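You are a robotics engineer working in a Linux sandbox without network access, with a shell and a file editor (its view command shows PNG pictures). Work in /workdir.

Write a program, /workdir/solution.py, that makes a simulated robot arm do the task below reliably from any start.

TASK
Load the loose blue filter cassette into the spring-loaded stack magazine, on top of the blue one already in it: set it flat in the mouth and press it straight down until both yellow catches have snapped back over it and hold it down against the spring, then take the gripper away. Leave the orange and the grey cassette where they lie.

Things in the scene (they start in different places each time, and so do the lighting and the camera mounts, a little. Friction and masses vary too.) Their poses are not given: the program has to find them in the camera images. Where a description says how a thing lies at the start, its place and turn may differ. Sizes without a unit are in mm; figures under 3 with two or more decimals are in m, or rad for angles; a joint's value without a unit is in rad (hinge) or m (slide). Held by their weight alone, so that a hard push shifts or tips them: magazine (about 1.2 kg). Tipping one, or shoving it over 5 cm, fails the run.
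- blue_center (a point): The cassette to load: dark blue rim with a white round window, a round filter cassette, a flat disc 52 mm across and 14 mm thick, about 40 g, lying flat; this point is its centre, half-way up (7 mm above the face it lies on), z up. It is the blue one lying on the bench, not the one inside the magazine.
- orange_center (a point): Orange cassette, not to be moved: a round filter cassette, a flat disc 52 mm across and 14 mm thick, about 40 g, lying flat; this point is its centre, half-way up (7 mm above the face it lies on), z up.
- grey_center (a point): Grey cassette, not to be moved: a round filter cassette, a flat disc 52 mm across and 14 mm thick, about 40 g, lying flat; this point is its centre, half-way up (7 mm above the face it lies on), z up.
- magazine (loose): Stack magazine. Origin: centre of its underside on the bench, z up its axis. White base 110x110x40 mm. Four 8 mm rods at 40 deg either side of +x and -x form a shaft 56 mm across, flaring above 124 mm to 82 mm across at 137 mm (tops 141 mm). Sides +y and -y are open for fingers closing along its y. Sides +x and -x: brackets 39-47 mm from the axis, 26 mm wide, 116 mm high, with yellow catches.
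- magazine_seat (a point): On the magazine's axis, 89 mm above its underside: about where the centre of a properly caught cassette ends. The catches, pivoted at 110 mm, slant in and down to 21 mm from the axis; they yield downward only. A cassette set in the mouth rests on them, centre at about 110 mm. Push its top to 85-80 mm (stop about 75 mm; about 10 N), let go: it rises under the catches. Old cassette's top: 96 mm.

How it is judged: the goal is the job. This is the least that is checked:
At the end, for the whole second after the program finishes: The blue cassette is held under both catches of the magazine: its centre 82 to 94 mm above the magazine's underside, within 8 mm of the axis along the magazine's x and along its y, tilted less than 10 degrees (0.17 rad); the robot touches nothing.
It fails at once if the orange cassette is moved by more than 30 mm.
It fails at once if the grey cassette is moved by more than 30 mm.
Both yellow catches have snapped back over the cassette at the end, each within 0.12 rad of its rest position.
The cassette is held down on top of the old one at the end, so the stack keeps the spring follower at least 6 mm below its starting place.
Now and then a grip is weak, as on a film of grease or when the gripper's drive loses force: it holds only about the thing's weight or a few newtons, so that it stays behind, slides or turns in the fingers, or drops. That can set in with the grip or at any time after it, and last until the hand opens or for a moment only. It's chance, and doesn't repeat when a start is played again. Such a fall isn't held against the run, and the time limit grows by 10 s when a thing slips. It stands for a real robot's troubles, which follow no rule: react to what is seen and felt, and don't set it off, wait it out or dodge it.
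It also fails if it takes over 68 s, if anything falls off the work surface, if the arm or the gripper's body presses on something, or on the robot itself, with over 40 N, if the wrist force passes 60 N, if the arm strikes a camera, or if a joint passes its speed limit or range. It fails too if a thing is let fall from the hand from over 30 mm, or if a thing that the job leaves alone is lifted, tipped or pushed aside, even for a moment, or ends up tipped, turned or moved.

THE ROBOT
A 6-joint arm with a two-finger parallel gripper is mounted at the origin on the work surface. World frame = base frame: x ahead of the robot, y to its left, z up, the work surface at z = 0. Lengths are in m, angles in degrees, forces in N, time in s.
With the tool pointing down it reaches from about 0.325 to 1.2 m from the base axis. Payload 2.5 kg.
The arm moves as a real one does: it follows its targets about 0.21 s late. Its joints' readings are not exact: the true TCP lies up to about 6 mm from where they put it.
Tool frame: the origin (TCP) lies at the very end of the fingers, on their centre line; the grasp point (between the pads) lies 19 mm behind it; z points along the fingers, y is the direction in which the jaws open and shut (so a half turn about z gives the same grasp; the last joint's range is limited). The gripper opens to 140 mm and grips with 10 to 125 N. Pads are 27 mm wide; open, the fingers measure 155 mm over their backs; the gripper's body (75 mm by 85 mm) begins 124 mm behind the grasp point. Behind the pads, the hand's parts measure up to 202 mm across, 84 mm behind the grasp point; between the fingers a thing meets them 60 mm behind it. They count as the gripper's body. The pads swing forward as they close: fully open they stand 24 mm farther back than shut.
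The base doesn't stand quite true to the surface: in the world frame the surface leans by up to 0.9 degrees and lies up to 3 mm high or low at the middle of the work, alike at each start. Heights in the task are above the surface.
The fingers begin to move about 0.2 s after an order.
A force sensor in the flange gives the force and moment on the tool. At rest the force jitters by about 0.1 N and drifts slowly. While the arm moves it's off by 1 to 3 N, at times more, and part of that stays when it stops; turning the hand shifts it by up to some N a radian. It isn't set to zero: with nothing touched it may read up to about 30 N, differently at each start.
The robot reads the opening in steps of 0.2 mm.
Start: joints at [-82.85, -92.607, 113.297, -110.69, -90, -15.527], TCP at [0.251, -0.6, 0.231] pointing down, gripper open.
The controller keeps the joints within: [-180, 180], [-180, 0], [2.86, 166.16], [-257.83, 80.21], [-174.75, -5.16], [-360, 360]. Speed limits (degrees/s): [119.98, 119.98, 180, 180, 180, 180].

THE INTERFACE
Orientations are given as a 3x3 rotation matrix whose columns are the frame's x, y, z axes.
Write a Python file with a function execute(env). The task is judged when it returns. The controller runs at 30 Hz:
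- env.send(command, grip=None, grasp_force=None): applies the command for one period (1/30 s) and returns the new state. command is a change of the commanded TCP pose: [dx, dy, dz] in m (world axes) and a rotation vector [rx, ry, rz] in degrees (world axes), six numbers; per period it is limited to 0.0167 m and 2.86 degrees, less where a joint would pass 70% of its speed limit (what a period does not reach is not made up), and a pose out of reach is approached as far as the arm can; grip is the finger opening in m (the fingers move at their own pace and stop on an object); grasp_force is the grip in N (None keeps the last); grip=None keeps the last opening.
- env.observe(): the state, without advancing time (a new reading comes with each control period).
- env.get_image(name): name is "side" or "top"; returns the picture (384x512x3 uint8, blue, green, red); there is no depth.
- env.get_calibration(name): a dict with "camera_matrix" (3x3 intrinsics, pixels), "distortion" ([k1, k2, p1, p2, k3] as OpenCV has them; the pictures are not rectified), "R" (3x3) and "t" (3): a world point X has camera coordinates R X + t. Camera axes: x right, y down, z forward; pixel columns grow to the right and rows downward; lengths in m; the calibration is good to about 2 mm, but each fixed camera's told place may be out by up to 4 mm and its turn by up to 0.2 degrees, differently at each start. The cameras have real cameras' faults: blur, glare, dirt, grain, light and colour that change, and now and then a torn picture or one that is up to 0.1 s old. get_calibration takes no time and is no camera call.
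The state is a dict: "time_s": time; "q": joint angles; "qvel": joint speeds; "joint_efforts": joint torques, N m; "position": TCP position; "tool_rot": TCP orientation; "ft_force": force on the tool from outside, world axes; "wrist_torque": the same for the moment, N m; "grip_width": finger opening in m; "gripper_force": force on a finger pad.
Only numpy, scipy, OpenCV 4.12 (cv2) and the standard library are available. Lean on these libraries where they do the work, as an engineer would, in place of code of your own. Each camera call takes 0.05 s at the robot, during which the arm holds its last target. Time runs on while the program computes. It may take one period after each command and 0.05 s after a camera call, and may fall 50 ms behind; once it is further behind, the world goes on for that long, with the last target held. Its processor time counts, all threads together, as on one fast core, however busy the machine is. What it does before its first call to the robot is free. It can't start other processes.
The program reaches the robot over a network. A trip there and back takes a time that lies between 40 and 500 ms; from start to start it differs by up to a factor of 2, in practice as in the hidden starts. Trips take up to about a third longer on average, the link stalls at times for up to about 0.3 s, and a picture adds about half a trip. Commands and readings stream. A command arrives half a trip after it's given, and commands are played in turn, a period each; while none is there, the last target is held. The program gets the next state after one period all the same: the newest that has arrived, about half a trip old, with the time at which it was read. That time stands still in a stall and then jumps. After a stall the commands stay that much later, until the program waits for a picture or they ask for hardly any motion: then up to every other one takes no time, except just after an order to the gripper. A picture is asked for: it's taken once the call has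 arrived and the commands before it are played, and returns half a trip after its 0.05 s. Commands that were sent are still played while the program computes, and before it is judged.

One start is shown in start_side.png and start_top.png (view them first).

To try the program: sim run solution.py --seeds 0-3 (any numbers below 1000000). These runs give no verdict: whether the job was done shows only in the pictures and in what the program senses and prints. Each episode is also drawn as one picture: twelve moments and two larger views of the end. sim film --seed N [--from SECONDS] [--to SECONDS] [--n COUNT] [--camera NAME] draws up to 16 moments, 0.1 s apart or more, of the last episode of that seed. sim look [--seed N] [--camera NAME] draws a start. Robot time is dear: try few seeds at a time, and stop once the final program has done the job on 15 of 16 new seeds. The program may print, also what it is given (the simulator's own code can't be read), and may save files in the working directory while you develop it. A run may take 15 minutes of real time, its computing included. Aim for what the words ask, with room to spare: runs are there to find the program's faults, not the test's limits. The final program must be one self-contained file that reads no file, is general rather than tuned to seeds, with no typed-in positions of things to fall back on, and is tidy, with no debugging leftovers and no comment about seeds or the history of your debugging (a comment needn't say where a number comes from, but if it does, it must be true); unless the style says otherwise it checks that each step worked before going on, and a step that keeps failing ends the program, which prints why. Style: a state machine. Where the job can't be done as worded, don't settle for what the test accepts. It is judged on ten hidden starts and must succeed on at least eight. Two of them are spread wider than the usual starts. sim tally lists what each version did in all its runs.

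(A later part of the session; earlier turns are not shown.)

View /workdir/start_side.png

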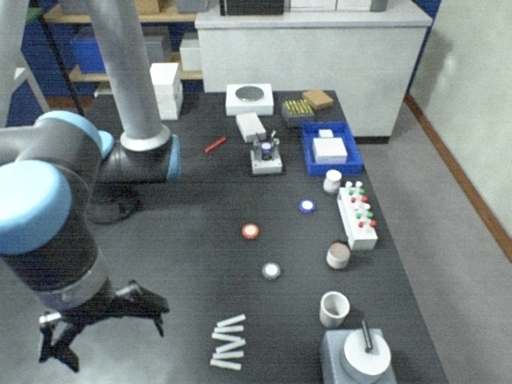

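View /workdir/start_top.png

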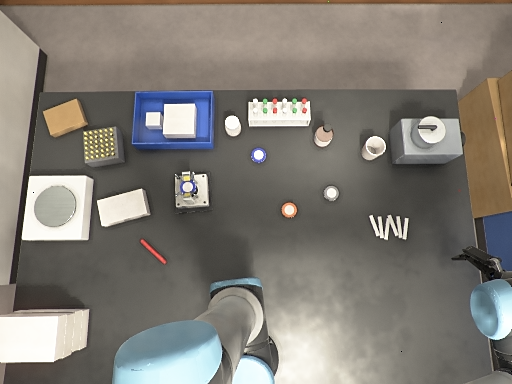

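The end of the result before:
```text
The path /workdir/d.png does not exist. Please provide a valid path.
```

```bash
cd /workdir; ls -tr pics | tr '\n' ' '; python3 - <<'E'
import cv2,numpy as np,glob,os
fs=sorted(glob.glob('/workdir/pics/look_*.png'),key=os.path.getmtime)[-24:]
im=[cv2.imread(f)[70:290,110:400] for f in fs]
cv2.imwrite('/workdir/d.png',cv2.resize(np.vstack([np.hstack(im[i:i+4]) for i in range(0,24,4)]),None,fx=1.3,fy=1.3))
E
```

View /workdir/d.png

```text
look_1.png look_2.png film_8_0.png film_8_1.png film_8_2.png film_8_3.png film_8_4.png film_8_5.png film_8_6.png film_8_7.png look_3.png look_4.png look_5.png look_6.png look_7.png look_8.png look_9.png look_10.png look_11.png look_12.png look_13.png look_14.png look_15.png look_16.png look_17.png look_18.png look_19.png look_20.png look_21.png look_22.png look_23.png look_24.png look_25.png look_26.png
```

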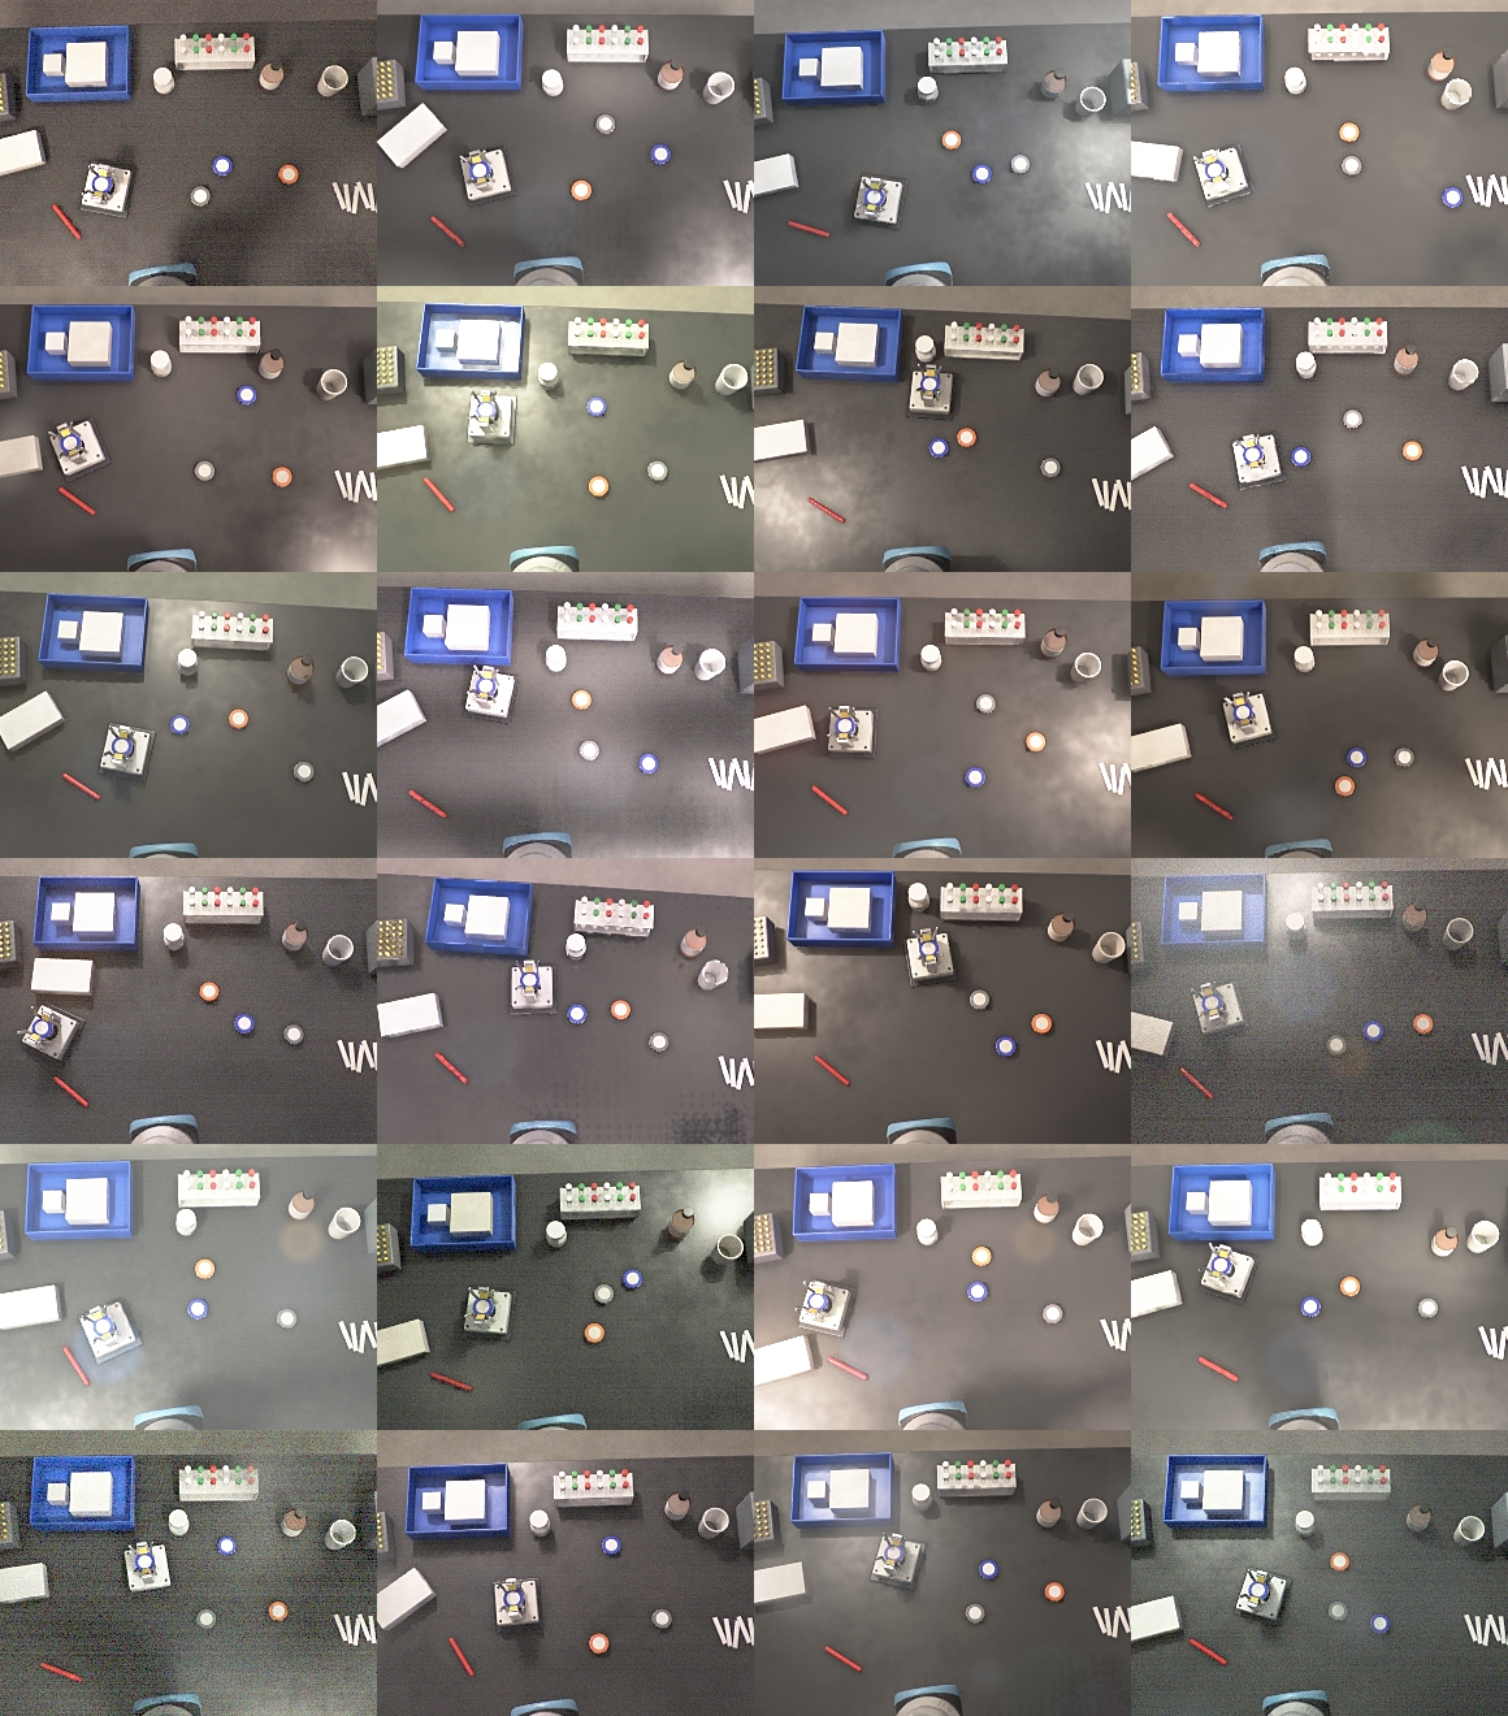

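```bash
cd /workdir; cat > vis.py <<'E'
import cv2
import numpy as np
from scipy.optimize import least_squares
from scipy.ndimage import map_coordinates
RADIUS=0.026; THICK=0.014; WINDOW=0.0165; HELD_TOP=0.096

class Camera:
    def __init__(self, cal):
        self.K = np.array(cal["camera_matrix"], float)
        self.dist = np.array(cal["distortion"], float)
        self.R = np.array(cal["R"], float)
        self.t = np.array(cal["t"], float).ravel()
        self.place = -self.R.T @ self.t

    def plan(self, image, centre, half, step):
        """Resample onto a level square grid about centre; columns run along x, rows along y."""
        n = int(round(half / step))
        corner = np.asarray(centre, float) - [n * step, n * step, 0]
        grid_to_camera = np.column_stack([self.R[:, 0] * step, self.R[:, 1] * step, self.R @ corner + self.t])
        maps = cv2.initUndistortRectifyMap(self.K, self.dist, np.linalg.inv(grid_to_camera), np.eye(3), (2*n+1, 2*n+1), cv2.CV_32FC1)
        return cv2.remap(image, *maps, cv2.INTER_LINEAR, borderMode=cv2.BORDER_REPLICATE)

    def at_height(self, point, z):
        ray = point - self.place
        return self.place + ray * (z - self.place[2]) / ray[2]

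def grid(half, step):
    n = int(round(half / step))
    axis = np.arange(-n, n + 1) * step
    return np.meshgrid(axis, axis)

def mean_over(image, mask):
    return cv2.filter2D(image, -1, (mask / mask.sum()).astype(np.float32))

def blue_discs(camera, image, centre=(0.55,0,THICK), half=0.6, step=0.003):
    plan = camera.plan(image, centre, half, step)
    b, g, r = cv2.split(plan)
    blue, light = b - (g + r) / 2, (g + r) / 2
    x, y = grid(0.042, step)
    rho, phi = np.hypot(x, y), np.arctan2(y, x)
    ring = (rho > 0.019) & (rho < 0.026)
    window = rho < 0.013
    arcs = [ring & (np.cos(phi - a) > 0.5) for a in np.arange(6) * np.pi / 3]
    rim_blue = np.min([mean_over(blue, a) for a in arcs], axis=0)
    rim_light = np.max([mean_over(light, a) for a in arcs], axis=0)
    around = np.maximum(mean_over(blue, window), mean_over(blue, (rho > 0.032) & (rho < 0.042)))
    score = np.sqrt(np.maximum(rim_blue - around, 0) * np.maximum(mean_over(light, window) - rim_light, 0))
    peaks = (score == cv2.dilate(score, np.ones((13, 13)))) & (score > 3)
    gx, gy = grid(half, step)
    found = [(score[i, j], np.array(centre) + [gx[i, j], gy[i, j], 0]) for i, j in zip(*np.nonzero(peaks))]
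    return sorted(found, key=lambda f: -f[0])

def fit_window(camera, image, guess, step=0.0005):
    half=0.03
    centre=np.array(guess,float)
    angles=np.arange(48)*np.pi/24
    rays=np.column_stack([np.cos(angles),np.sin(angles)])
    radii=np.arange(0.010,0.0225,0.00025)
    for _ in range(2):
        plan=camera.plan(image,centre,half,step)
        light=cv2.GaussianBlur(plan[...,1]+plan[...,2],(0,0),0.001/step)
        pts=(rays[:,None,:]*radii[None,:,None]+half)/step
        prof=map_coordinates(light,[pts[...,1],pts[...,0]],order=1)
        drop=-np.gradient(prof,axis=1)
        w=np.maximum(drop-0.5*drop.max(1,keepdims=True),0)+1e-9
        edge=rays*((w@radii)/w.sum(1))[:,None]
        fit=least_squares(lambda p:(np.hypot(*(edge-p[:2]/1e3).T)*1e3-p[2]),[0,0,WINDOW*1e3],loss='soft_l1',f_scale=0.5)
        centre[:2]+=fit.x[:2]/1e3
    return centre,fit.x[2],np.sqrt(np.mean(fit.fun**2))

def catches(camera,image,axis):
    step=0.001;half=0.045
    plan=camera.plan(image,[axis[0],axis[1],0.104],half,step)
    b,g,r=cv2.split(plan)
    yellow=np.minimum(g,r)-b
    x,y=grid(half,step)
    rho,phi=np.hypot(x,y),np.arctan2(y,x)
    band=(rho>0.027)&(rho<0.037)
    yaws=np.radians(np.arange(-180,180,2.))
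    yellow=yellow[band]-np.median(yellow[band])
    w=(np.cos(phi[band]-yaws[:,None])>np.cos(0.27))
    prof=w@yellow/w.sum(1)
    prof=np.maximum(prof,0)
    both=np.sqrt(prof[:90]*prof[90:])
    k=both.argmax()
    w=np.maximum(both-0.5*both[k],0)
    return np.angle(w@np.exp(2j*yaws[:90]))/2,both[k]
E
cat > t1.py <<'E'
from vis import *
import pickle,glob,time,os
np.set_printoptions(precision=1,suppress=True)
out=[]
def go(cam,im,side=None):
    t=time.time();f=blue_discs(cam,im);t=time.time()-t
    print([round(float(s)) for s,p in f[:5]],round(t,2))
    res=[]
    for s,p in f[:2]:
        q,r,e=fit_window(cam,im,cam.at_height(p,HELD_TOP)); yaw,ys=catches(cam,im,q)
        res.append((ys,yaw,q,r,e))
    res.sort(key=lambda a:-a[0])
    ys,yaw,q,r,e=res[0]
    c,rc,ec=fit_window(cam,im,cam.at_height(res[1][2],THICK))
    print('   mag',q*1e3,'r %.1f e %.2f yaw %.1f ys %.0f/%.0f'%(r,e,np.degrees(yaw),ys,res[1][0]),'cas',c*1e3,'r %.1f e %.2f'%(rc,ec))
    if side:
        for p in (q,c):
            p2,r,e=fit_window(*side,p);p2,r,e=fit_window(*side,p2);print('      side diff',(p2-p)*1e3,'r %.1f e %.2f'%(r,e))
    v=cam.plan(im,[q[0],q[1],.104],.07,.0006).clip(0,255).astype('u1');n=v.shape[0]//2
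    d=np.array([np.cos(yaw),np.sin(yaw)])*100
    cv2.line(v,tuple((n+d).astype(int)),tuple((n-d).astype(int)),(0,0,255),1)
    out.append(v)
for f in sorted(glob.glob('data/cap*.pkl')):
    d=pickle.load(open(f,'rb'));cam=Camera(d['cal']['top'])
    go(cam,np.median(d['top'],axis=0).astype('f4'),(Camera(d['cal']['side']),d['side'][0].astype('f4')))
for k in range(3,27): go(cam,cv2.imread(f'pics/look_{k}.png').astype('f4'))
cv2.imwrite('c.png',np.vstack([np.hstack(out[i:i+8]) for i in range(0,32,8)]))
E
python3 t1.py
```

View /workdir/c.png

```text
[97, 39, 9, 9, 7] 0.22
   mag [584.6 127.5  96. ] r 17.1 e 0.50 yaw -20.9 ys 46/0 cas [ 583.  -259.5   14. ] r 17.4 e 0.46
      side diff [ 0.1 -2.6  0. ] r 17.1 e 1.11
      side diff [1.3 1.3 0. ] r 17.7 e 0.31
[89, 41, 9, 7, 5] 0.18
   mag [625.1 276.8  96. ] r 17.6 e 0.64 yaw 5.8 ys 30/0 cas [ 685.3 -131.2   14. ] r 18.0 e 0.55
      side diff [  4.2 -14.3   0. ] r 17.5 e 1.37
      side diff [  3.9 -10.7   0. ] r 19.3 e 0.35
[96, 47, 13, 8, 7] 0.13
   mag [494.8 288.5  96. ] r 17.6 e 0.54 yaw -11.9 ys 39/0 cas [ 463.7 -210.8   14. ] r 17.6 e 0.54
      side diff [-0.8 -6.5  0. ] r 20.6 e 2.99
      side diff [ 0.5 -0.2  0. ] r 20.9 e 0.42
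[94, 50, 10, 7] 0.14
   mag [440.3 330.8  96. ] r 17.1 e 0.52 yaw -13.1 ys 47/0 cas [ 512.2 -142.1   14. ] r 17.3 e 0.50
      side diff [-0.1 -5.3  0. ] r 19.3 e 1.43
      side diff [-1.5  2.5  0. ] r 20.0 e 0.36
[97, 50, 9, 6, 5] 0.17
   mag [552.9 253.1  96. ] r 17.0 e 0.50 yaw -19.6 ys 51/0 cas [ 537.1 -278.4   14. ] r 17.2 e 0.37
      side diff [-2.5 -4.4  0. ] r 19.3 e 1.29
      side diff [-1.4  3.6  0. ] r 18.3 e 0.36
[97, 31, 11, 6, 5] 0.15
   mag [596.  287.3  96. ] r 17.1 e 0.46 yaw 6.0 ys 36/0 cas [538.5  14.2  14. ] r 17.2 e 0.40
      side diff [  0.7 -12.2   0. ] r 17.9 e 0.89
      side diff [ 0.5 -4.   0. ] r 18.2 e 0.44
[95, 49, 7, 6, 5] 0.16
   mag [496.5 264.6  96. ] r 17.3 e 0.61 yaw -3.7 ys 52/4 cas [ 492.9 -294.9   14. ] r 17.8 e 0.42
      side diff [ 5.  -5.7  0. ] r 16.8 e 0.58
      side diff [1.7 5.4 0. ] r 18.1 e 0.28
[102, 28, 10, 8, 6] 0.15
   mag [583.9 120.5  96. ] r 16.8 e 0.37 yaw -23.2 ys 29/0 cas [ 472.2 -124.1   14. ] r 17.3 e 0.28
      side diff [-5.7 -6.5  0. ] r 19.4 e 1.70
      side diff [-4.9 -1.8  0. ] r 20.4 e 0.42
[101, 47, 12, 8, 5] 0.16
   mag [470.1 191.   96. ] r 16.9 e 0.50 yaw -11.3 ys 44/0 cas [ 526.2 -116.1   14. ] r 17.3 e 0.45
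[93, 47, 7, 4] 0.14
   mag [505.  188.7  96. ] r 17.1 e 0.48 yaw 12.9 ys 53/0 cas [ 554.8 -284.4   14. ] r 17.3 e 0.37
[88, 46] 0.16
   mag [437.3 144.7  96. ] r 16.3 e 0.54 yaw -9.7 ys 41/1 cas [ 503.9 -130.7   14. ] r 16.6 e 0.38
[86, 28, 5] 0.18
   mag [507.  236.2  96. ] r 17.5 e 0.63 yaw 18.0 ys 45/0 cas [ 434.2 -379.5   14. ] r 17.9 e 0.47
[98, 58, 14, 12, 8] 0.17
   mag [540.7 270.9  96. ] r 16.9 e 0.45 yaw 22.2 ys 53/0 cas [ 685.2 -189.3   14. ] r 17.5 e 0.41
[60, 20] 0.16
   mag [739.7 184.8  96. ] r 12.9 e 3.41 yaw 89.7 ys 6/0 cas [ 653.2 -112.7   14. ] r 18.0 e 0.49
[93, 53, 9, 8, 4] 0.16
   mag [690.9   4.1  96. ] r 16.8 e 0.45 yaw -5.9 ys 30/0 cas [539.4 -14.6  14. ] r 16.9 e 0.38
[94, 36] 0.17
   mag [508.5 141.3  96. ] r 17.2 e 0.64 yaw 10.1 ys 46/0 cas [516.   25.4  14. ] r 17.1 e 0.49
[87, 41, 7, 7, 5] 0.16
   mag [494.8 141.2  96. ] r 17.1 e 0.45 yaw -11.3 ys 45/0 cas [565.5  -2.2  14. ] r 17.1 e 0.40
[82, 37, 14, 6, 5] 0.16
   mag [651.6 175.6  96. ] r 17.6 e 0.79 yaw -11.0 ys 54/0 cas [ 452.9 -245.1   14. ] r 17.5 e 0.42
[85, 44, 3] 0.19
   mag [548.5 218.9  96. ] r 16.9 e 0.39 yaw -1.5 ys 40/0 cas [ 419.8 -109.5   14. ] r 17.2 e 0.43
[79, 52, 13] 0.18
   mag [581.6 166.7  96. ] r 16.8 e 0.36 yaw 13.5 ys 40/0 cas [ 472.8 -123.2   14. ] r 16.5 e 0.32
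[99, 42, 4, 4, 4] 0.17
   mag [509.8 341.2  96. ] r 16.8 e 0.47 yaw -26.1 ys 37/0 cas [ 525.9 -175.5   14. ] r 17.2 e 0.45
[92, 36, 4] 0.19
   mag [628.   63.6  96. ] r 16.8 e 0.82 yaw 0.2 ys 38/0 cas [555.1 -56.7  14. ] r 17.2 e 0.38
[94, 46, 13, 6, 4] 0.19
   mag [711.5   6.6  96. ] r 17.4 e 0.69 yaw 7.7 ys 56/0 cas [ 463.1 -192.2   14. ] r 17.2 e 0.35
[74, 34, 8, 7, 7] 0.2
   mag [572.  245.5  96. ] r 16.6 e 0.54 yaw 16.5 ys 25/2 cas [ 505.7 -169.1   14. ] r 17.0 e 0.45
[73, 28, 10, 5, 4] 0.2
   mag [474.6 187.   96. ] r 17.8 e 0.61 yaw 22.6 ys 40/0 cas [529.9 -49.5  14. ] r 18.0 e 0.45
[93, 47, 12, 11, 9] 0.21
   mag [524.7 181.5  96. ] r 16.7 e 0.31 yaw -6.5 ys 41/0 cas [ 611. -210.   14.] r 16.9 e 0.33
[80, 35, 6, 5] 0.23
   mag [540.3 289.3  96. ] r 17.3 e 0.54 yaw -13.4 ys 33/0 cas [ 576.5 -120.8   14. ] r 17.9 e 0.46
[90, 35, 6] 0.22
   mag [634.4 224.3  96. ] r 17.3 e 0.47 yaw -17.6 ys 54/0 cas [537.1  -0.6  14. ] r 17.8 e 0.37
[88, 53, 9, 4, 4] 0.2
   mag [602.7  83.4  96. ] r 17.1 e 0.57 yaw 7.5 ys 51/0 cas [ 666.2 -133.4   14. ] r 17.4 e 0.75
[94, 38, 15, 9, 6] 0.19
   mag [508.4 104.7  96. ] r 16.6 e 0.68 yaw 3.8 ys 33/0 cas [ 667.8 -154.2   14. ] r 16.8 e 0.33
[88, 24, 10, 5, 5] 0.15
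   mag [625.9  96.4  96. ] r 16.0 e 0.42 yaw -13.6 ys 25/0 cas [ 599.6 -151.9   14. ] r 16.7 e 0.41
[67, 44, 9, 8, 7] 0.13
   mag [530.3 127.6  96. ] r 16.6 e 0.37 yaw -17.0 ys 49/0 cas [ 449.5 -184.2   14. ] r 16.5 e 0.27
```

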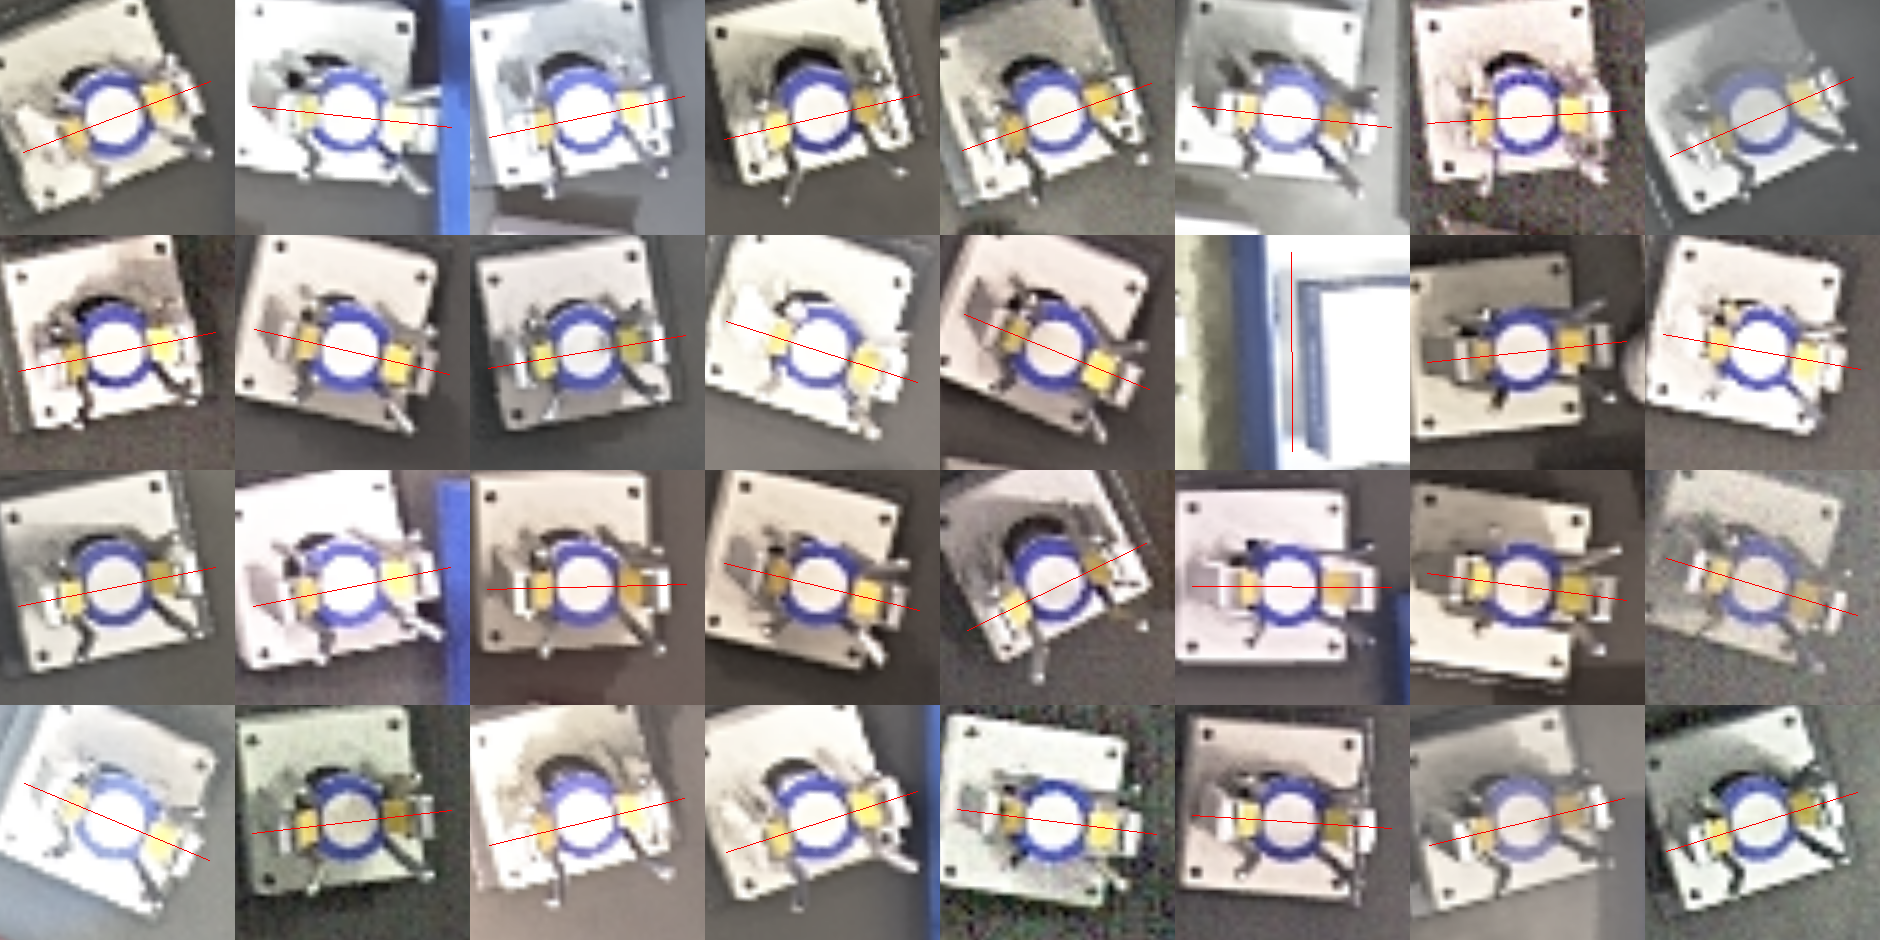

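```bash
cd /workdir; cat > log.py <<'E'

import pickle as _pk, glob as _gl
_execute=execute
class _Env:
    def __init__(s,e): s.e=e; s.log=[]; s.im=[]; s.cmd=np.array(e.observe()['position'],float); s.marks=[]
    def send(s,c,grip=None,grasp_force=None):
        st=s.e.send(c,grip=grip,grasp_force=grasp_force); s.cmd=s.cmd+np.array(c[:3]); s.log.append(dict(st,cmd=s.cmd.copy())); return st
    def observe(s): return s.e.observe()
    def get_calibration(s,n): return s.e.get_calibration(n)
    def get_image(s,n):
        im=s.e.get_image(n); s.im.append((n,len(s.log),im)); return im
def execute(env):
    e=_Env(env); tag=int(abs(env.observe()['ft_force'][0])*1000)
    try: _execute(e)
    finally:
        print('tag',tag)
        _pk.dump(dict(log=e.log,im=e.im,cal={n:env.get_calibration(n) for n in('top','side')}),open(f'data/run_{tag}.pkl','wb'))
E
cat > exp.py <<'E'
from scipy.spatial.transform import Rotation
def down(yaw):
    c,s=np.cos(yaw),np.sin(yaw)
    return np.array([[c,s,0],[s,-c,0],[0,0,-1.]])
class Arm:
    def __init__(s,env):
        s.env=env;s.st=env.observe();s.p=np.array(s.st['position']);R=np.array(s.st['tool_rot']);s.yaw=np.arctan2(R[1,0],R[0,0])
    def step(s,dp=(0,0,0),dy=0,**k):
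        s.st=s.env.send([*dp,0,0,np.degrees(dy)],**k);s.p=s.p+dp;s.yaw+=dy
    def move(s,p,yaw=None,v=.3):
        yaw=s.yaw if yaw is None else yaw
        d=np.array(p)-s.p;dy=yaw-s.yaw
        n=int(30*max(1.57*np.linalg.norm(d)/v,1.57*abs(dy)/1.4,.4))+1
        for w in np.diff(.5-.5*np.cos(np.linspace(0,np.pi,n+1))): s.step(d*w,dy*w)
    def wait(s,t,**k):
        for _ in range(int(t*30)):s.step(**k)
    def f(s): return np.array(s.st['ft_force'])
def execute(env):
    a=Arm(env);cam=Camera(env.get_calibration('top'));side=Camera(env.get_calibration('side'))
    im=np.median([env.get_image('top') for _ in range(3)],axis=0).astype('f4')
    sim=env.get_image('side')
    res=[]
    for s,p in blue_discs(cam,im)[:2]:
        q,r,e=fit_window(cam,im,cam.at_height(p,HELD_TOP)); yaw,ys=catches(cam,im,q);res.append((ys,yaw,q))
    res.sort(key=lambda a:-a[0]);_,myaw,m=res[0];c=fit_window(cam,im,cam.at_height(res[1][2],THICK))[0]
    print(m,np.degrees(myaw),c)
    a.step(grip=.078,grasp_force=40)
    a.move([c[0],c[1],.2],-np.pi/2);a.move([c[0],c[1],.012],v=.2);a.wait(.8)
    f0=a.f()
    while a.f()[2]-f0[2]<4 and a.p[2]>-.02: a.step((0,0,-.0001))
    zc=a.st['position'][2];print('touch',zc,a.p)
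    a.wait(.8)
    a.move([c[0],c[1],zc+.005]);a.wait(.3);a.wait(1.2,grip=0.)
    print('w',a.st['grip_width'])
    env.get_image('side')
    a.move([c[0],c[1],.17]);a.wait(.5);env.get_image('side')
    a.move([c[0],c[1],.17],np.pi/2);a.wait(.5);env.get_image('side');env.get_image('top')
    a.move([m[0],m[1],.17],myaw);a.wait(.5);env.get_image('side');env.get_image('top')
    a.move([m[0],m[1],zc+.005+.145]);a.wait(.8);f0=a.f()
    while np.linalg.norm(a.f()-f0)<16 and a.p[2]>zc+.005+.055: a.step((0,0,-.0003 if a.p[2]>zc+.075 else -.00012))
    a.move(a.p+[0,0,.004]);a.wait(.5);env.get_image('side');a.wait(1,grip=.075)
    a.move([m[0],m[1],.2]);a.move([.45,-.3,.22]);a.wait(.4);env.get_image('side');env.get_image('top')
E
cat vis.py exp.py log.py > dev.py; sim run dev.py --seeds 0
cat > pl.py <<'E'
import pickle,sys,numpy as np
d=pickle.load(open(f'data/run_{sys.argv[1]}.pkl','rb'));L=d['log']
t0,t1,k=float(sys.argv[2]),float(sys.argv[3]),int(sys.argv[4])
np.set_printoptions(precision=2,suppress=True,linewidth=200,floatmode='fixed')
L=[s for s in L if t0<=s['time_s']<=t1];f0=np.array(L[0]['ft_force'])
for s in L[::k]: print('%.2f'%s['time_s'],s['cmd']*1e3,np.array(s['position'])*1e3,np.array(s['ft_force'])-f0,'%.1f %.1f'%(s['grip_width']*1e3,s['gripper_force']))
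E
python3 -c "import matplotlib"
```

```text
seed 0: stopped at 14.27 s: the force at the wrist passed 60 N (14.27 s)
  peaks (forces smoothed over 0.04 s; joint_speed as a share of its limit): {'wrist_N': 61.11, 'joint_speed': 0.25}
  printed:
    [0.58393384 0.1204742  0.096     ] -23.265794145828774 [ 0.47224278 -0.12414277  0.014     ]
    touch -0.007955097416907156 [ 0.47224278 -0.12414277 -0.0095    ]
    tag 6629
seed 0 drawn, picture: /workdir/pics/film_9_0.png
1 run
Traceback (most recent call last):
  File "<string>", line 1, in <module>
    import matplotlib
ModuleNotFoundError: No module named 'matplotlib'
```

```bash
cd /workdir; python3 pl.py 6629 0 13 8; python3 pl.py 6629 13 15 1
```

View /workdir/pics/film_9_0.png

```text
Traceback (most recent call last):
  File "/workdir/pl.py", line 2, in <module>
    d=pickle.load(open(f'data/run_{sys.argv[1]}.pkl','rb'));L=d['log']
                  ~~~~^^^^^^^^^^^^^^^^^^^^^^^^^^^^^^^^^^^^
FileNotFoundError: [Errno 2] No such file or directory: 'data/run_6629.pkl'
Traceback (most recent call last):
  File "/workdir/pl.py", line 2, in <module>
    d=pickle.load(open(f'data/run_{sys.argv[1]}.pkl','rb'));L=d['log']
                  ~~~~^^^^^^^^^^^^^^^^^^^^^^^^^^^^^^^^^^^^
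FileNotFoundError: [Errno 2] No such file or directory: 'data/run_6629.pkl'
```

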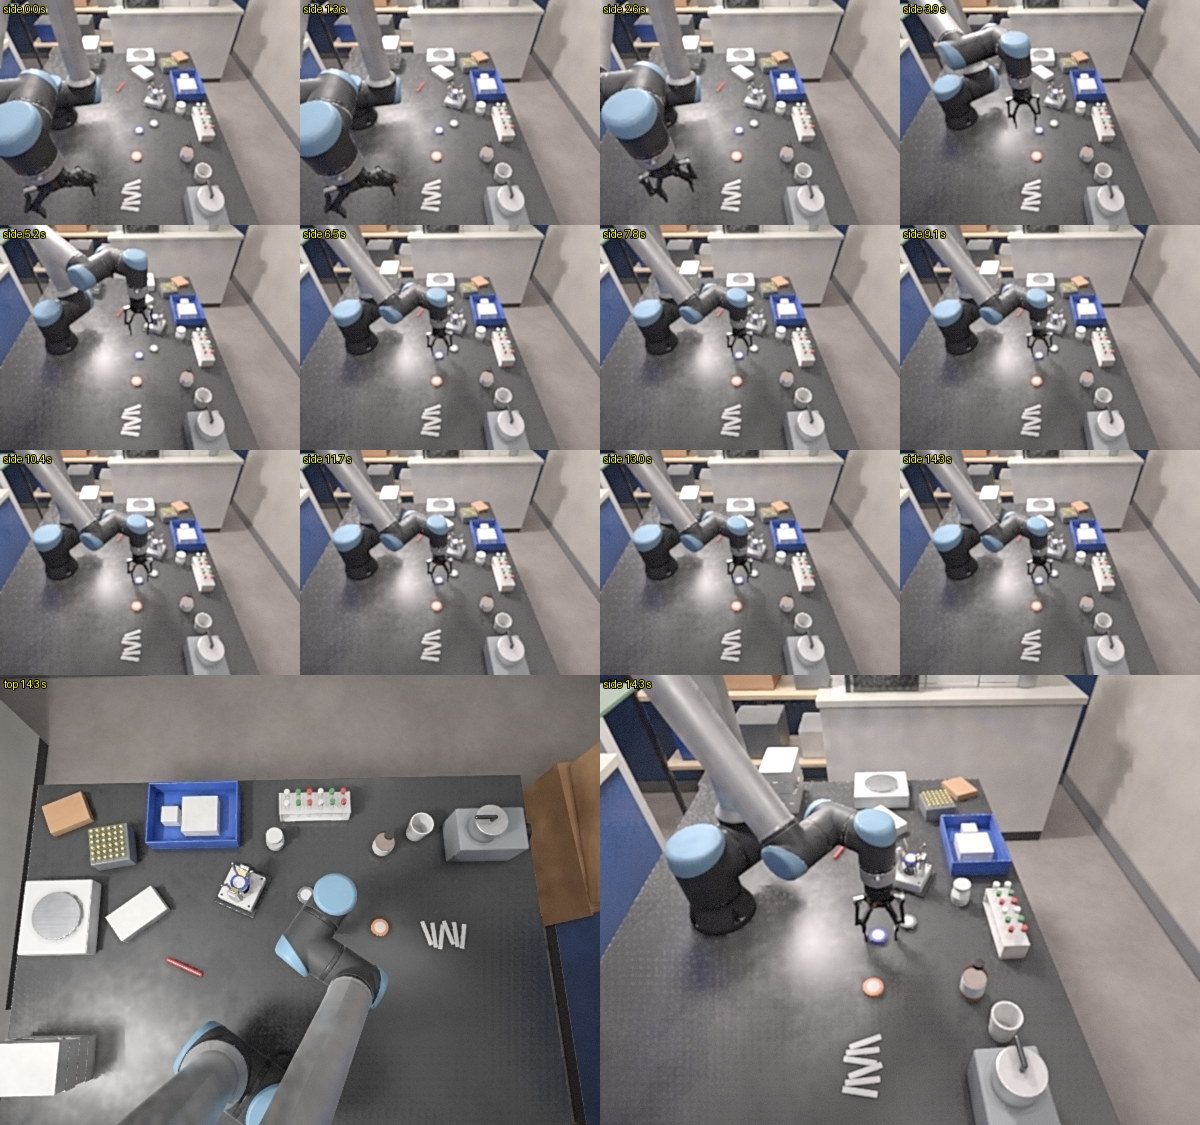

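```bash
cd /workdir; python3 - <<'E'
s=open('log.py').read()
s=s.replace("    try: _execute","    cal={n:env.get_calibration(n) for n in('top','side')}\n    try: _execute").replace("cal={n:env.get_calibration(n) for n in('top','side')}),open","cal=cal),open")
s=s.replace("        _pk.dump(dict(log=e.log,im=e.im,cal=cal),open(f'data/run_{tag}.pkl','wb'))","        with open(f'data/run_{tag}.pkl','wb') as fh: _pk.dump(dict(log=e.log,im=e.im,cal=cal),fh)")
open('log.py','w').write(s)
s=open('exp.py').read()
s=s.replace("c[1],.012]","c[1],-.004]").replace("a.step((0,0,-.0001))","a.step((0,0,-.00005))").replace("a.f()[2]-f0[2]<4","a.f()[2]-f0[2]<3").replace("    a.wait(.8)\n    a.move([c[0],c[1],zc+.005])","    a.step((0,0,.003))\n    a.move([c[0],c[1],zc+.007])").replace('zc+.005+','zc+.007+').replace("zc+.075","zc+.08")
open('exp.py','w').write(s)
E
cat vis.py exp.py log.py > dev.py; sim run dev.py --seeds 0;  python3 pl.py 6629 0 60 6
```

```text
seed 0: ran (35.5 s)
  peaks (forces smoothed over 0.04 s; joint_speed as a share of its limit): {'wrist_N': 25.57, 'joint_speed': 0.55}
  printed:
    [0.58393384 0.1204742  0.096     ] -23.265794145828774 [ 0.47224278 -0.12414277  0.014     ]
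    touch -0.007945950072500828 [ 0.47224278 -0.12414277 -0.0087    ]
    w 0.048856000000000004
    tag 6629
seed 0 drawn, picture: /workdir/pics/film_10_0.png
1 run
1.64 [ 250.60 -599.76  231.21] [ 250.60 -599.77  231.22] [0.00 0.00 0.00] 140.1 0.0
1.82 [ 253.44 -593.65  230.81] [ 250.60 -599.76  231.21] [-0.07  0.25  0.13] 140.1 0.0
2.02 [ 261.83 -575.65  229.63] [ 250.66 -599.68  231.20] [-0.25  0.59 -0.24] 140.1 0.0
2.24 [ 275.34 -546.67  227.72] [ 252.52 -595.68  230.93] [-1.12 -0.19 -0.44] 96.7 0.0
2.43 [ 293.26 -508.20  225.20] [ 258.50 -582.93  230.12] [-0.79  0.02 -0.33] 78.1 0.0
2.65 [ 314.69 -462.23  222.18] [ 270.85 -556.76  228.46] [-0.29 -0.21 -0.71] 78.1 0.0
2.84 [ 338.52 -411.10  218.83] [ 286.54 -523.60  226.38] [-0.51 -0.56 -0.67] 78.1 0.0
3.05 [ 363.52 -357.45  215.31] [ 307.64 -478.91  223.52] [ 0.74 -1.24 -0.25] 78.1 0.0
3.24 [ 388.41 -304.03  211.80] [ 329.77 -431.97  220.45] [ 0.53 -0.43  0.02] 78.1 0.0
3.44 [ 411.92 -253.59  208.49] [ 354.43 -379.54  216.98] [ 0.24 -0.04  0.77] 78.1 0.0
3.64 [ 432.83 -208.71  205.55] [ 379.38 -326.25  213.43] [ 0.22 -0.14 -1.94] 78.1 0.0
3.84 [ 450.08 -171.70  203.12] [ 403.32 -274.75  209.96] [ 1.32 -0.03 -0.18] 78.1 0.0
4.04 [ 462.78 -144.46  201.33] [ 425.03 -227.75  206.82] [ 1.45 -0.17  0.10] 78.1 0.0
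4.24 [ 470.26 -128.39  200.28] [ 443.45 -187.59  204.16] [ 2.05 -0.98  0.47] 78.1 0.0
4.44 [ 472.24 -124.14  199.79] [ 457.69 -156.35  202.12] [ 2.40 -0.99 -0.45] 78.1 0.0
4.63 [ 472.24 -124.14  189.90] [ 466.78 -136.31  200.81] [ 2.12  0.14 -0.53] 78.1 0.0
4.84 [ 472.24 -124.14  166.57] [ 471.24 -126.46  199.93] [ 2.11 -0.33  0.10] 78.1 0.0
5.04 [ 472.24 -124.14  133.23] [ 472.24 -124.60  193.71] [ 2.39 -1.12  0.61] 78.1 0.0
5.25 [ 472.24 -124.14   94.73] [ 472.48 -124.36  174.54] [ 1.67 -2.30  0.39] 78.1 0.0
5.44 [ 472.24 -124.14   56.71] [ 472.67 -124.46  146.37] [ 1.80 -0.93  0.79] 78.1 0.0
5.65 [ 472.24 -124.14   24.73] [ 472.81 -124.54  108.51] [ 1.39 -0.70  0.65] 78.1 0.0
5.84 [ 472.24 -124.14    3.45] [ 472.79 -124.54   72.07] [ 3.23 -1.14 -0.37] 78.1 0.0
6.04 [ 472.24 -124.14   -4.00] [ 472.63 -124.42   37.88] [ 2.32 -1.01  0.05] 78.1 0.0
6.24 [ 472.24 -124.14   -4.00] [ 472.44 -124.30   12.57] [ 1.31 -0.35 -0.99] 78.1 0.0
6.45 [ 472.24 -124.14   -4.00] [ 472.18 -124.11   -0.66] [ 1.90 -0.16 -0.40] 78.1 0.0
6.63 [ 472.24 -124.14   -4.00] [ 472.20 -124.12   -3.42] [ 1.77 -0.16  0.07] 78.1 0.0
6.84 [ 472.24 -124.14   -4.00] [ 472.24 -124.14   -3.92] [ 1.63  0.14 -0.38] 78.1 0.0
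7.05 [ 472.24 -124.14   -4.30] [ 472.24 -124.15   -3.99] [ 1.75 -0.06 -0.09] 78.1 0.0
7.22 [ 472.24 -124.14   -4.60] [ 472.24 -124.15   -4.00] [ 1.52  0.10 -0.25] 78.1 0.0
7.45 [ 472.24 -124.14   -4.90] [ 472.25 -124.15   -4.21] [ 2.14 -0.41 -0.32] 78.1 0.0
7.64 [ 472.24 -124.14   -5.20] [ 472.24 -124.15   -4.49] [ 2.51  0.14 -0.37] 78.1 0.0
7.85 [ 472.24 -124.14   -5.50] [ 472.25 -124.16   -4.80] [ 2.55  0.01 -0.47] 78.1 0.0
8.05 [ 472.24 -124.14   -5.80] [ 472.24 -124.14   -5.11] [ 2.81  0.37 -0.48] 78.1 0.0
8.24 [ 472.24 -124.14   -6.10] [ 472.25 -124.14   -5.41] [ 2.40 -0.08  0.17] 78.1 0.0
8.45 [ 472.24 -124.14   -6.40] [ 472.25 -124.15   -5.69] [ 2.33 -0.04  0.54] 78.1 0.0
8.64 [ 472.24 -124.14   -6.70] [ 472.25 -124.15   -6.00] [ 2.05 -0.44  0.02] 78.1 0.0
8.82 [ 472.24 -124.14   -7.00] [ 472.24 -124.15   -6.28] [ 2.22 -0.27 -0.11] 78.1 0.0
9.04 [ 472.24 -124.14   -7.30] [ 472.24 -124.15   -6.61] [ 1.93 -0.54  0.17] 78.1 0.0
9.25 [ 472.24 -124.14   -7.60] [ 472.24 -124.14   -6.92] [ 1.80 -0.64  0.36] 78.1 0.0
9.43 [ 472.24 -124.14   -7.90] [ 472.26 -124.15   -7.16] [ 1.94 -0.62  0.20] 78.1 0.0
9.64 [ 472.24 -124.14   -8.20] [ 472.25 -124.15   -7.48] [ 2.31 -1.09  0.03] 78.1 0.0
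9.84 [ 472.24 -124.14   -8.50] [ 472.25 -124.15   -7.78] [ 2.19 -1.34  0.41] 78.1 0.0
10.04 [ 472.24 -124.14   -5.63] [ 472.30 -124.20   -7.99] [-0.85  1.11  8.86] 78.1 4.2
10.24 [ 472.24 -124.14   -3.04] [ 472.39 -124.23   -8.08] [-4.73  5.17 22.22] 78.1 10.8
10.43 [ 472.24 -124.14   -0.95] [ 472.25 -124.14   -7.16] [ 2.43 -0.65  0.21] 78.1 0.0
10.63 [ 472.24 -124.14   -0.95] [ 472.24 -124.15   -4.38] [ 2.53 -1.03  0.04] 78.1 0.0
10.84 [ 472.24 -124.14   -0.95] [ 472.28 -124.16   -1.76] [ 2.04 -0.37  0.19] 78.1 0.0
11.04 [ 472.24 -124.14   -0.95] [ 472.26 -124.15   -1.06] [ 2.00 -0.26 -0.49] 78.1 0.0
11.25 [ 472.24 -124.14   -0.95] [ 472.25 -124.15   -0.95] [ 1.92 -0.58 -0.97] 68.2 0.0
11.44 [ 472.24 -124.14   -0.95] [ 472.56 -124.33   -0.63] [-0.72  1.71  8.23] 48.9 38.8
11.63 [ 472.24 -124.14   -0.95] [ 472.57 -124.33   -0.62] [-0.83  1.58  8.37] 48.9 38.8
11.82 [ 472.24 -124.14   -0.95] [ 472.56 -124.33   -0.63] [-0.37  1.81  8.41] 48.9 38.8
12.49 [ 472.24 -124.14    4.21] [ 472.56 -124.33   -0.63] [-0.50  1.85  8.38] 48.9 38.8
12.68 [ 472.24 -124.14   41.79] [ 472.56 -124.32   -0.63] [-0.44  1.85  7.94] 48.9 38.8
12.89 [ 472.24 -124.14   99.37] [ 471.99 -123.98    3.64] [ 1.81 -0.96 -2.29] 48.9 39.7
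13.08 [ 472.24 -124.14  150.00] [ 472.27 -124.20   29.65] [ 2.94 -0.13 -1.38] 48.9 39.7
13.28 [ 472.24 -124.14  170.00] [ 473.09 -124.76   78.74] [ 1.80 -0.90 -1.92] 48.9 39.7
13.50 [ 472.24 -124.14  170.00] [ 473.35 -124.92  134.49] [2.07 0.13 0.15] 48.9 39.7
13.70 [ 472.24 -124.14  170.00] [ 472.87 -124.57  162.74] [ 2.27 -0.73 -0.28] 48.9 39.7
14.33 [ 472.24 -124.14  170.00] [ 472.22 -124.11  169.94] [ 1.55  0.01 -0.86] 48.9 39.7
14.54 [ 472.24 -124.14  170.00] [ 472.22 -124.12  169.96] [ 1.48 -0.20 -0.81] 48.9 39.7
14.74 [ 472.24 -124.14  170.00] [ 472.21 -124.12  169.95] [ 1.63 -0.29 -1.37] 48.9 39.7
14.93 [ 472.24 -124.14  170.00] [ 472.21 -124.13  169.96] [ 2.12 -0.32 -1.44] 48.9 39.7
15.14 [ 472.24 -124.14  170.00] [ 472.21 -124.12  169.95] [ 0.18  0.02 -1.25] 48.9 39.7
15.34 [ 472.24 -124.14  170.00] [ 472.21 -124.12  169.96] [ 0.11  0.15 -2.04] 48.9 39.7
15.54 [ 472.24 -124.14  170.00] [ 472.21 -124.12  169.96] [-0.76 -0.22 -1.23] 48.9 39.7
15.75 [ 472.24 -124.14  170.00] [ 472.21 -124.13  169.96] [-1.52  0.30 -1.35] 48.9 39.7
15.93 [ 472.24 -124.14  170.00] [ 472.21 -124.13  169.96] [-3.21  1.08 -1.53] 48.9 39.7
16.13 [ 472.24 -124.14  170.00] [ 472.21 -124.12  169.94] [-5.29 -0.30 -1.46] 48.9 39.7
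16.34 [ 472.24 -124.14  170.00] [ 472.21 -124.12  169.95] [-6.49 -2.44 -0.73] 48.9 39.7
16.55 [ 472.24 -124.14  170.00] [ 472.22 -124.12  169.96] [-8.43 -2.33 -1.05] 48.9 39.7
16.73 [ 472.24 -124.14  170.00] [ 472.22 -124.12  169.96] [-8.58 -4.03 -0.25] 48.9 39.7
16.93 [ 472.24 -124.14  170.00] [ 472.20 -124.12  169.95] [-8.40 -6.95 -1.59] 48.9 39.7
17.13 [ 472.24 -124.14  170.00] [ 472.22 -124.13  169.96] [-9.00 -8.21 -0.02] 48.9 39.7
17.32 [ 472.24 -124.14  170.00] [ 472.21 -124.13  169.96] [-8.53 -9.97 -1.42] 48.9 39.7
17.54 [ 472.24 -124.14  170.00] [ 472.21 -124.12  169.96] [ -7.47 -10.33  -1.70] 48.9 39.7
17.73 [ 472.24 -124.14  170.00] [ 472.21 -124.12  169.96] [ -7.47 -11.22  -1.28] 48.9 39.7
17.95 [ 472.24 -124.14  170.00] [ 472.22 -124.12  169.96] [ -5.98 -11.77  -0.23] 48.9 39.7
18.13 [ 472.24 -124.14  170.00] [ 472.21 -124.13  169.97] [ -5.70 -12.14  -0.98] 48.9 39.7
19.21 [ 472.49 -123.61  170.00] [ 472.21 -124.13  169.96] [ -5.70 -13.33  -1.24] 48.9 39.7
19.41 [ 476.13 -115.64  170.00] [ 472.21 -124.12  169.96] [ -5.78 -13.16  -0.81] 48.9 39.7
19.62 [483.85 -98.72 170.00] [ 472.42 -123.66  169.96] [ -5.49 -12.63  -0.77] 48.9 39.7
19.83 [495.05 -74.19 170.00] [ 475.12 -117.82  169.95] [ -6.63 -12.69  -1.37] 48.9 39.7
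20.03 [508.85 -43.97 170.00] [ 481.34 -104.38  169.95] [ -7.55 -12.40  -0.70] 48.9 39.7
20.23 [524.16 -10.43 170.00] [490.79 -83.97 169.97] [ -8.71 -11.39  -1.20] 48.9 39.7
20.43 [539.78  23.78 170.00] [503.56 -56.30 170.00] [-8.03 -9.80 -1.22] 48.9 39.7
20.62 [554.49  55.98 170.00] [518.26 -24.35 170.03] [-8.56 -8.63 -1.97] 48.9 39.7
20.82 [567.11  83.63 170.00] [533.71   9.39 170.06] [-9.30 -6.44 -0.70] 48.9 39.7
21.02 [576.67 104.56 170.00] [548.10  40.96 170.08] [-8.89 -3.96 -0.69] 48.9 39.7
21.23 [582.41 117.13 170.00] [562.04  71.74 170.06] [-6.64 -2.90 -0.32] 48.9 39.7
21.40 [583.93 120.47 170.00] [571.55  92.85 170.03] [-6.34 -0.09 -1.29] 48.9 39.7
21.62 [583.93 120.47 170.00] [579.88 111.45 170.01] [-5.82 -0.83 -1.18] 48.9 39.7
21.83 [583.93 120.47 170.00] [583.15 118.79 169.95] [-5.60 -0.13 -0.19] 48.9 39.7
23.05 [583.93 120.47 164.40] [583.90 120.47 169.96] [-6.20 -0.40 -0.61] 48.9 39.7
23.24 [583.93 120.47 147.32] [583.90 120.47 169.95] [-6.22 -0.72 -0.67] 48.9 39.7
23.45 [583.93 120.47 144.05] [584.07 120.47 165.50] [-6.38 -0.14 -0.01] 48.9 39.7
23.63 [583.93 120.47 144.05] [583.97 120.47 153.50] [-5.87 -0.63 -0.69] 48.9 39.7
23.81 [583.93 120.47 144.05] [583.78 120.47 146.08] [-5.51 -0.25 -1.07] 48.9 39.7
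24.03 [583.93 120.47 144.05] [583.87 120.47 144.25] [-5.68 -0.62 -1.49] 48.9 39.7
24.06 [583.93 120.47 143.15] [583.87 120.47 144.19] [-5.69 -0.47 -1.65] 48.9 39.7
24.45 [583.93 120.47 141.35] [583.89 120.48 144.01] [-5.16 -0.70 -1.46] 48.9 39.7
24.66 [583.93 120.47 139.55] [583.91 120.47 143.91] [-5.52 -0.20 -1.07] 48.9 39.7
24.85 [583.93 120.47 137.75] [583.90 120.47 142.76] [-6.01 -0.62 -1.00] 48.9 39.7
25.05 [583.93 120.47 135.95] [583.89 120.47 141.06] [-5.62 -0.83 -0.88] 48.9 39.7
25.24 [583.93 120.47 134.15] [583.89 120.47 139.35] [-5.96 -1.02 -0.71] 48.9 39.7
25.46 [583.93 120.47 132.35] [583.89 120.48 137.40] [-6.02 -0.34 -0.90] 48.9 39.7
25.64 [583.93 120.47 130.55] [583.89 120.48 135.76] [-5.87 -0.28 -0.43] 48.9 39.7
25.85 [583.93 120.47 128.75] [583.90 120.48 133.88] [-6.11 -0.65 -0.12] 48.9 39.7
26.05 [583.93 120.47 126.95] [583.89 120.47 132.07] [-5.76 -0.42  0.52] 48.9 39.7
26.24 [583.93 120.47 125.15] [583.89 120.48 130.36] [-6.35 -0.89 -0.48] 48.9 39.7
26.46 [583.93 120.47 123.35] [583.89 120.47 128.41] [-6.26 -1.00 -0.66] 48.9 39.7
26.63 [583.93 120.47 121.55] [583.89 120.47 126.84] [-6.25 -0.79 -1.33] 48.9 39.7
26.82 [583.93 120.47 119.75] [583.89 120.46 125.19] [-5.73 -1.23 -0.46] 48.9 39.7
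26.92 [583.93 120.47 117.95] [583.89 120.47 124.28] [-6.01 -0.98 -0.94] 48.9 39.7
27.24 [583.93 120.47 116.15] [583.98 120.48 121.56] [-9.35  0.44  6.16] 48.9 40.2
27.46 [583.93 120.47 114.35] [584.22 120.49 120.38] [-11.28   0.10  11.91] 48.9 40.6
27.65 [583.93 120.47 114.62] [584.56 120.49 119.19] [-12.91   0.63  16.95] 48.9 41.0
27.84 [583.93 120.47 117.25] [584.71 120.38 117.64] [-13.51  -0.83  17.99] 48.9 41.7
28.06 [583.93 120.47 117.75] [584.75 120.31 115.80] [-12.12  -2.10  17.64] 48.9 42.7
28.23 [583.93 120.47 117.75] [584.70 120.30 115.88] [-10.99  -2.08  13.93] 48.9 42.5
28.42 [583.93 120.47 117.75] [584.32 120.31 117.20] [-7.64 -1.78  5.11] 48.9 41.7
29.24 [583.93 120.47 117.75] [584.00 120.40 117.87] [-6.06 -1.10  1.51] 48.9 41.5
29.44 [583.93 120.47 117.75] [584.00 120.41 117.86] [-6.19 -1.07  1.13] 48.9 41.5
29.64 [583.93 120.47 117.75] [583.93 120.46 117.76] [-5.34  0.02 -0.42] 74.9 0.0
29.84 [583.93 120.47 117.75] [583.93 120.46 117.76] [-5.41 -0.46 -0.34] 74.9 0.0
30.03 [583.93 120.47 117.75] [583.93 120.47 117.76] [-5.58 -0.06 -0.32] 74.9 0.0
30.15 [583.93 120.47 153.92] [583.93 120.47 117.76] [-5.57 -0.30 -0.28] 74.9 0.0
30.44 [583.93 120.47 198.81] [583.93 120.48 117.76] [-5.40 -0.08 -0.10] 74.9 0.0
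30.64 [582.25 115.20 200.25] [583.63 120.47 120.71] [-6.58 -0.32 -2.42] 74.9 0.0
30.84 [575.94  95.37 201.19] [584.16 120.44 153.98] [-5.38 -0.14 -1.27] 74.9 0.0
31.04 [565.37  62.20 202.77] [584.71 120.12 190.00] [-5.67 -0.26  0.19] 74.9 0.0
31.24 [551.31  18.07 204.87] [582.08 113.92 198.83] [-5.05  1.01 -0.79] 74.9 0.0
31.43 [534.78 -33.83 207.34] [576.32  96.00 200.96] [-5.74 -0.40  0.63] 74.9 0.0
31.65 [516.97 -89.76 210.00] [565.49  61.28 202.86] [-5.25  0.41 -0.29] 74.9 0.0
31.82 [ 499.15 -145.69  212.66] [554.42  25.70 204.62] [-4.50  0.79  0.01] 74.9 0.0
32.04 [ 482.62 -197.59  215.13] [536.65 -31.10 207.30] [-5.62  0.96 -0.14] 74.9 0.0
32.24 [ 468.56 -241.72  217.23] [519.29 -86.16 209.89] [-5.69 -0.10 -1.00] 74.9 0.0
32.45 [ 458.00 -274.90  218.81] [ 500.99 -143.68  212.60] [-6.34 -0.24 -0.48] 74.9 0.0
32.65 [ 451.68 -294.73  219.75] [ 484.49 -194.97  215.03] [-5.36 -1.47  0.07] 74.9 0.0
32.83 [ 450.00 -300.00  220.00] [ 471.35 -235.47  216.97] [-6.36 -0.66  0.04] 74.9 0.0
33.03 [ 450.00 -300.00  220.00] [ 460.17 -269.53  218.58] [-6.14 -0.75 -0.48] 74.9 0.0
```

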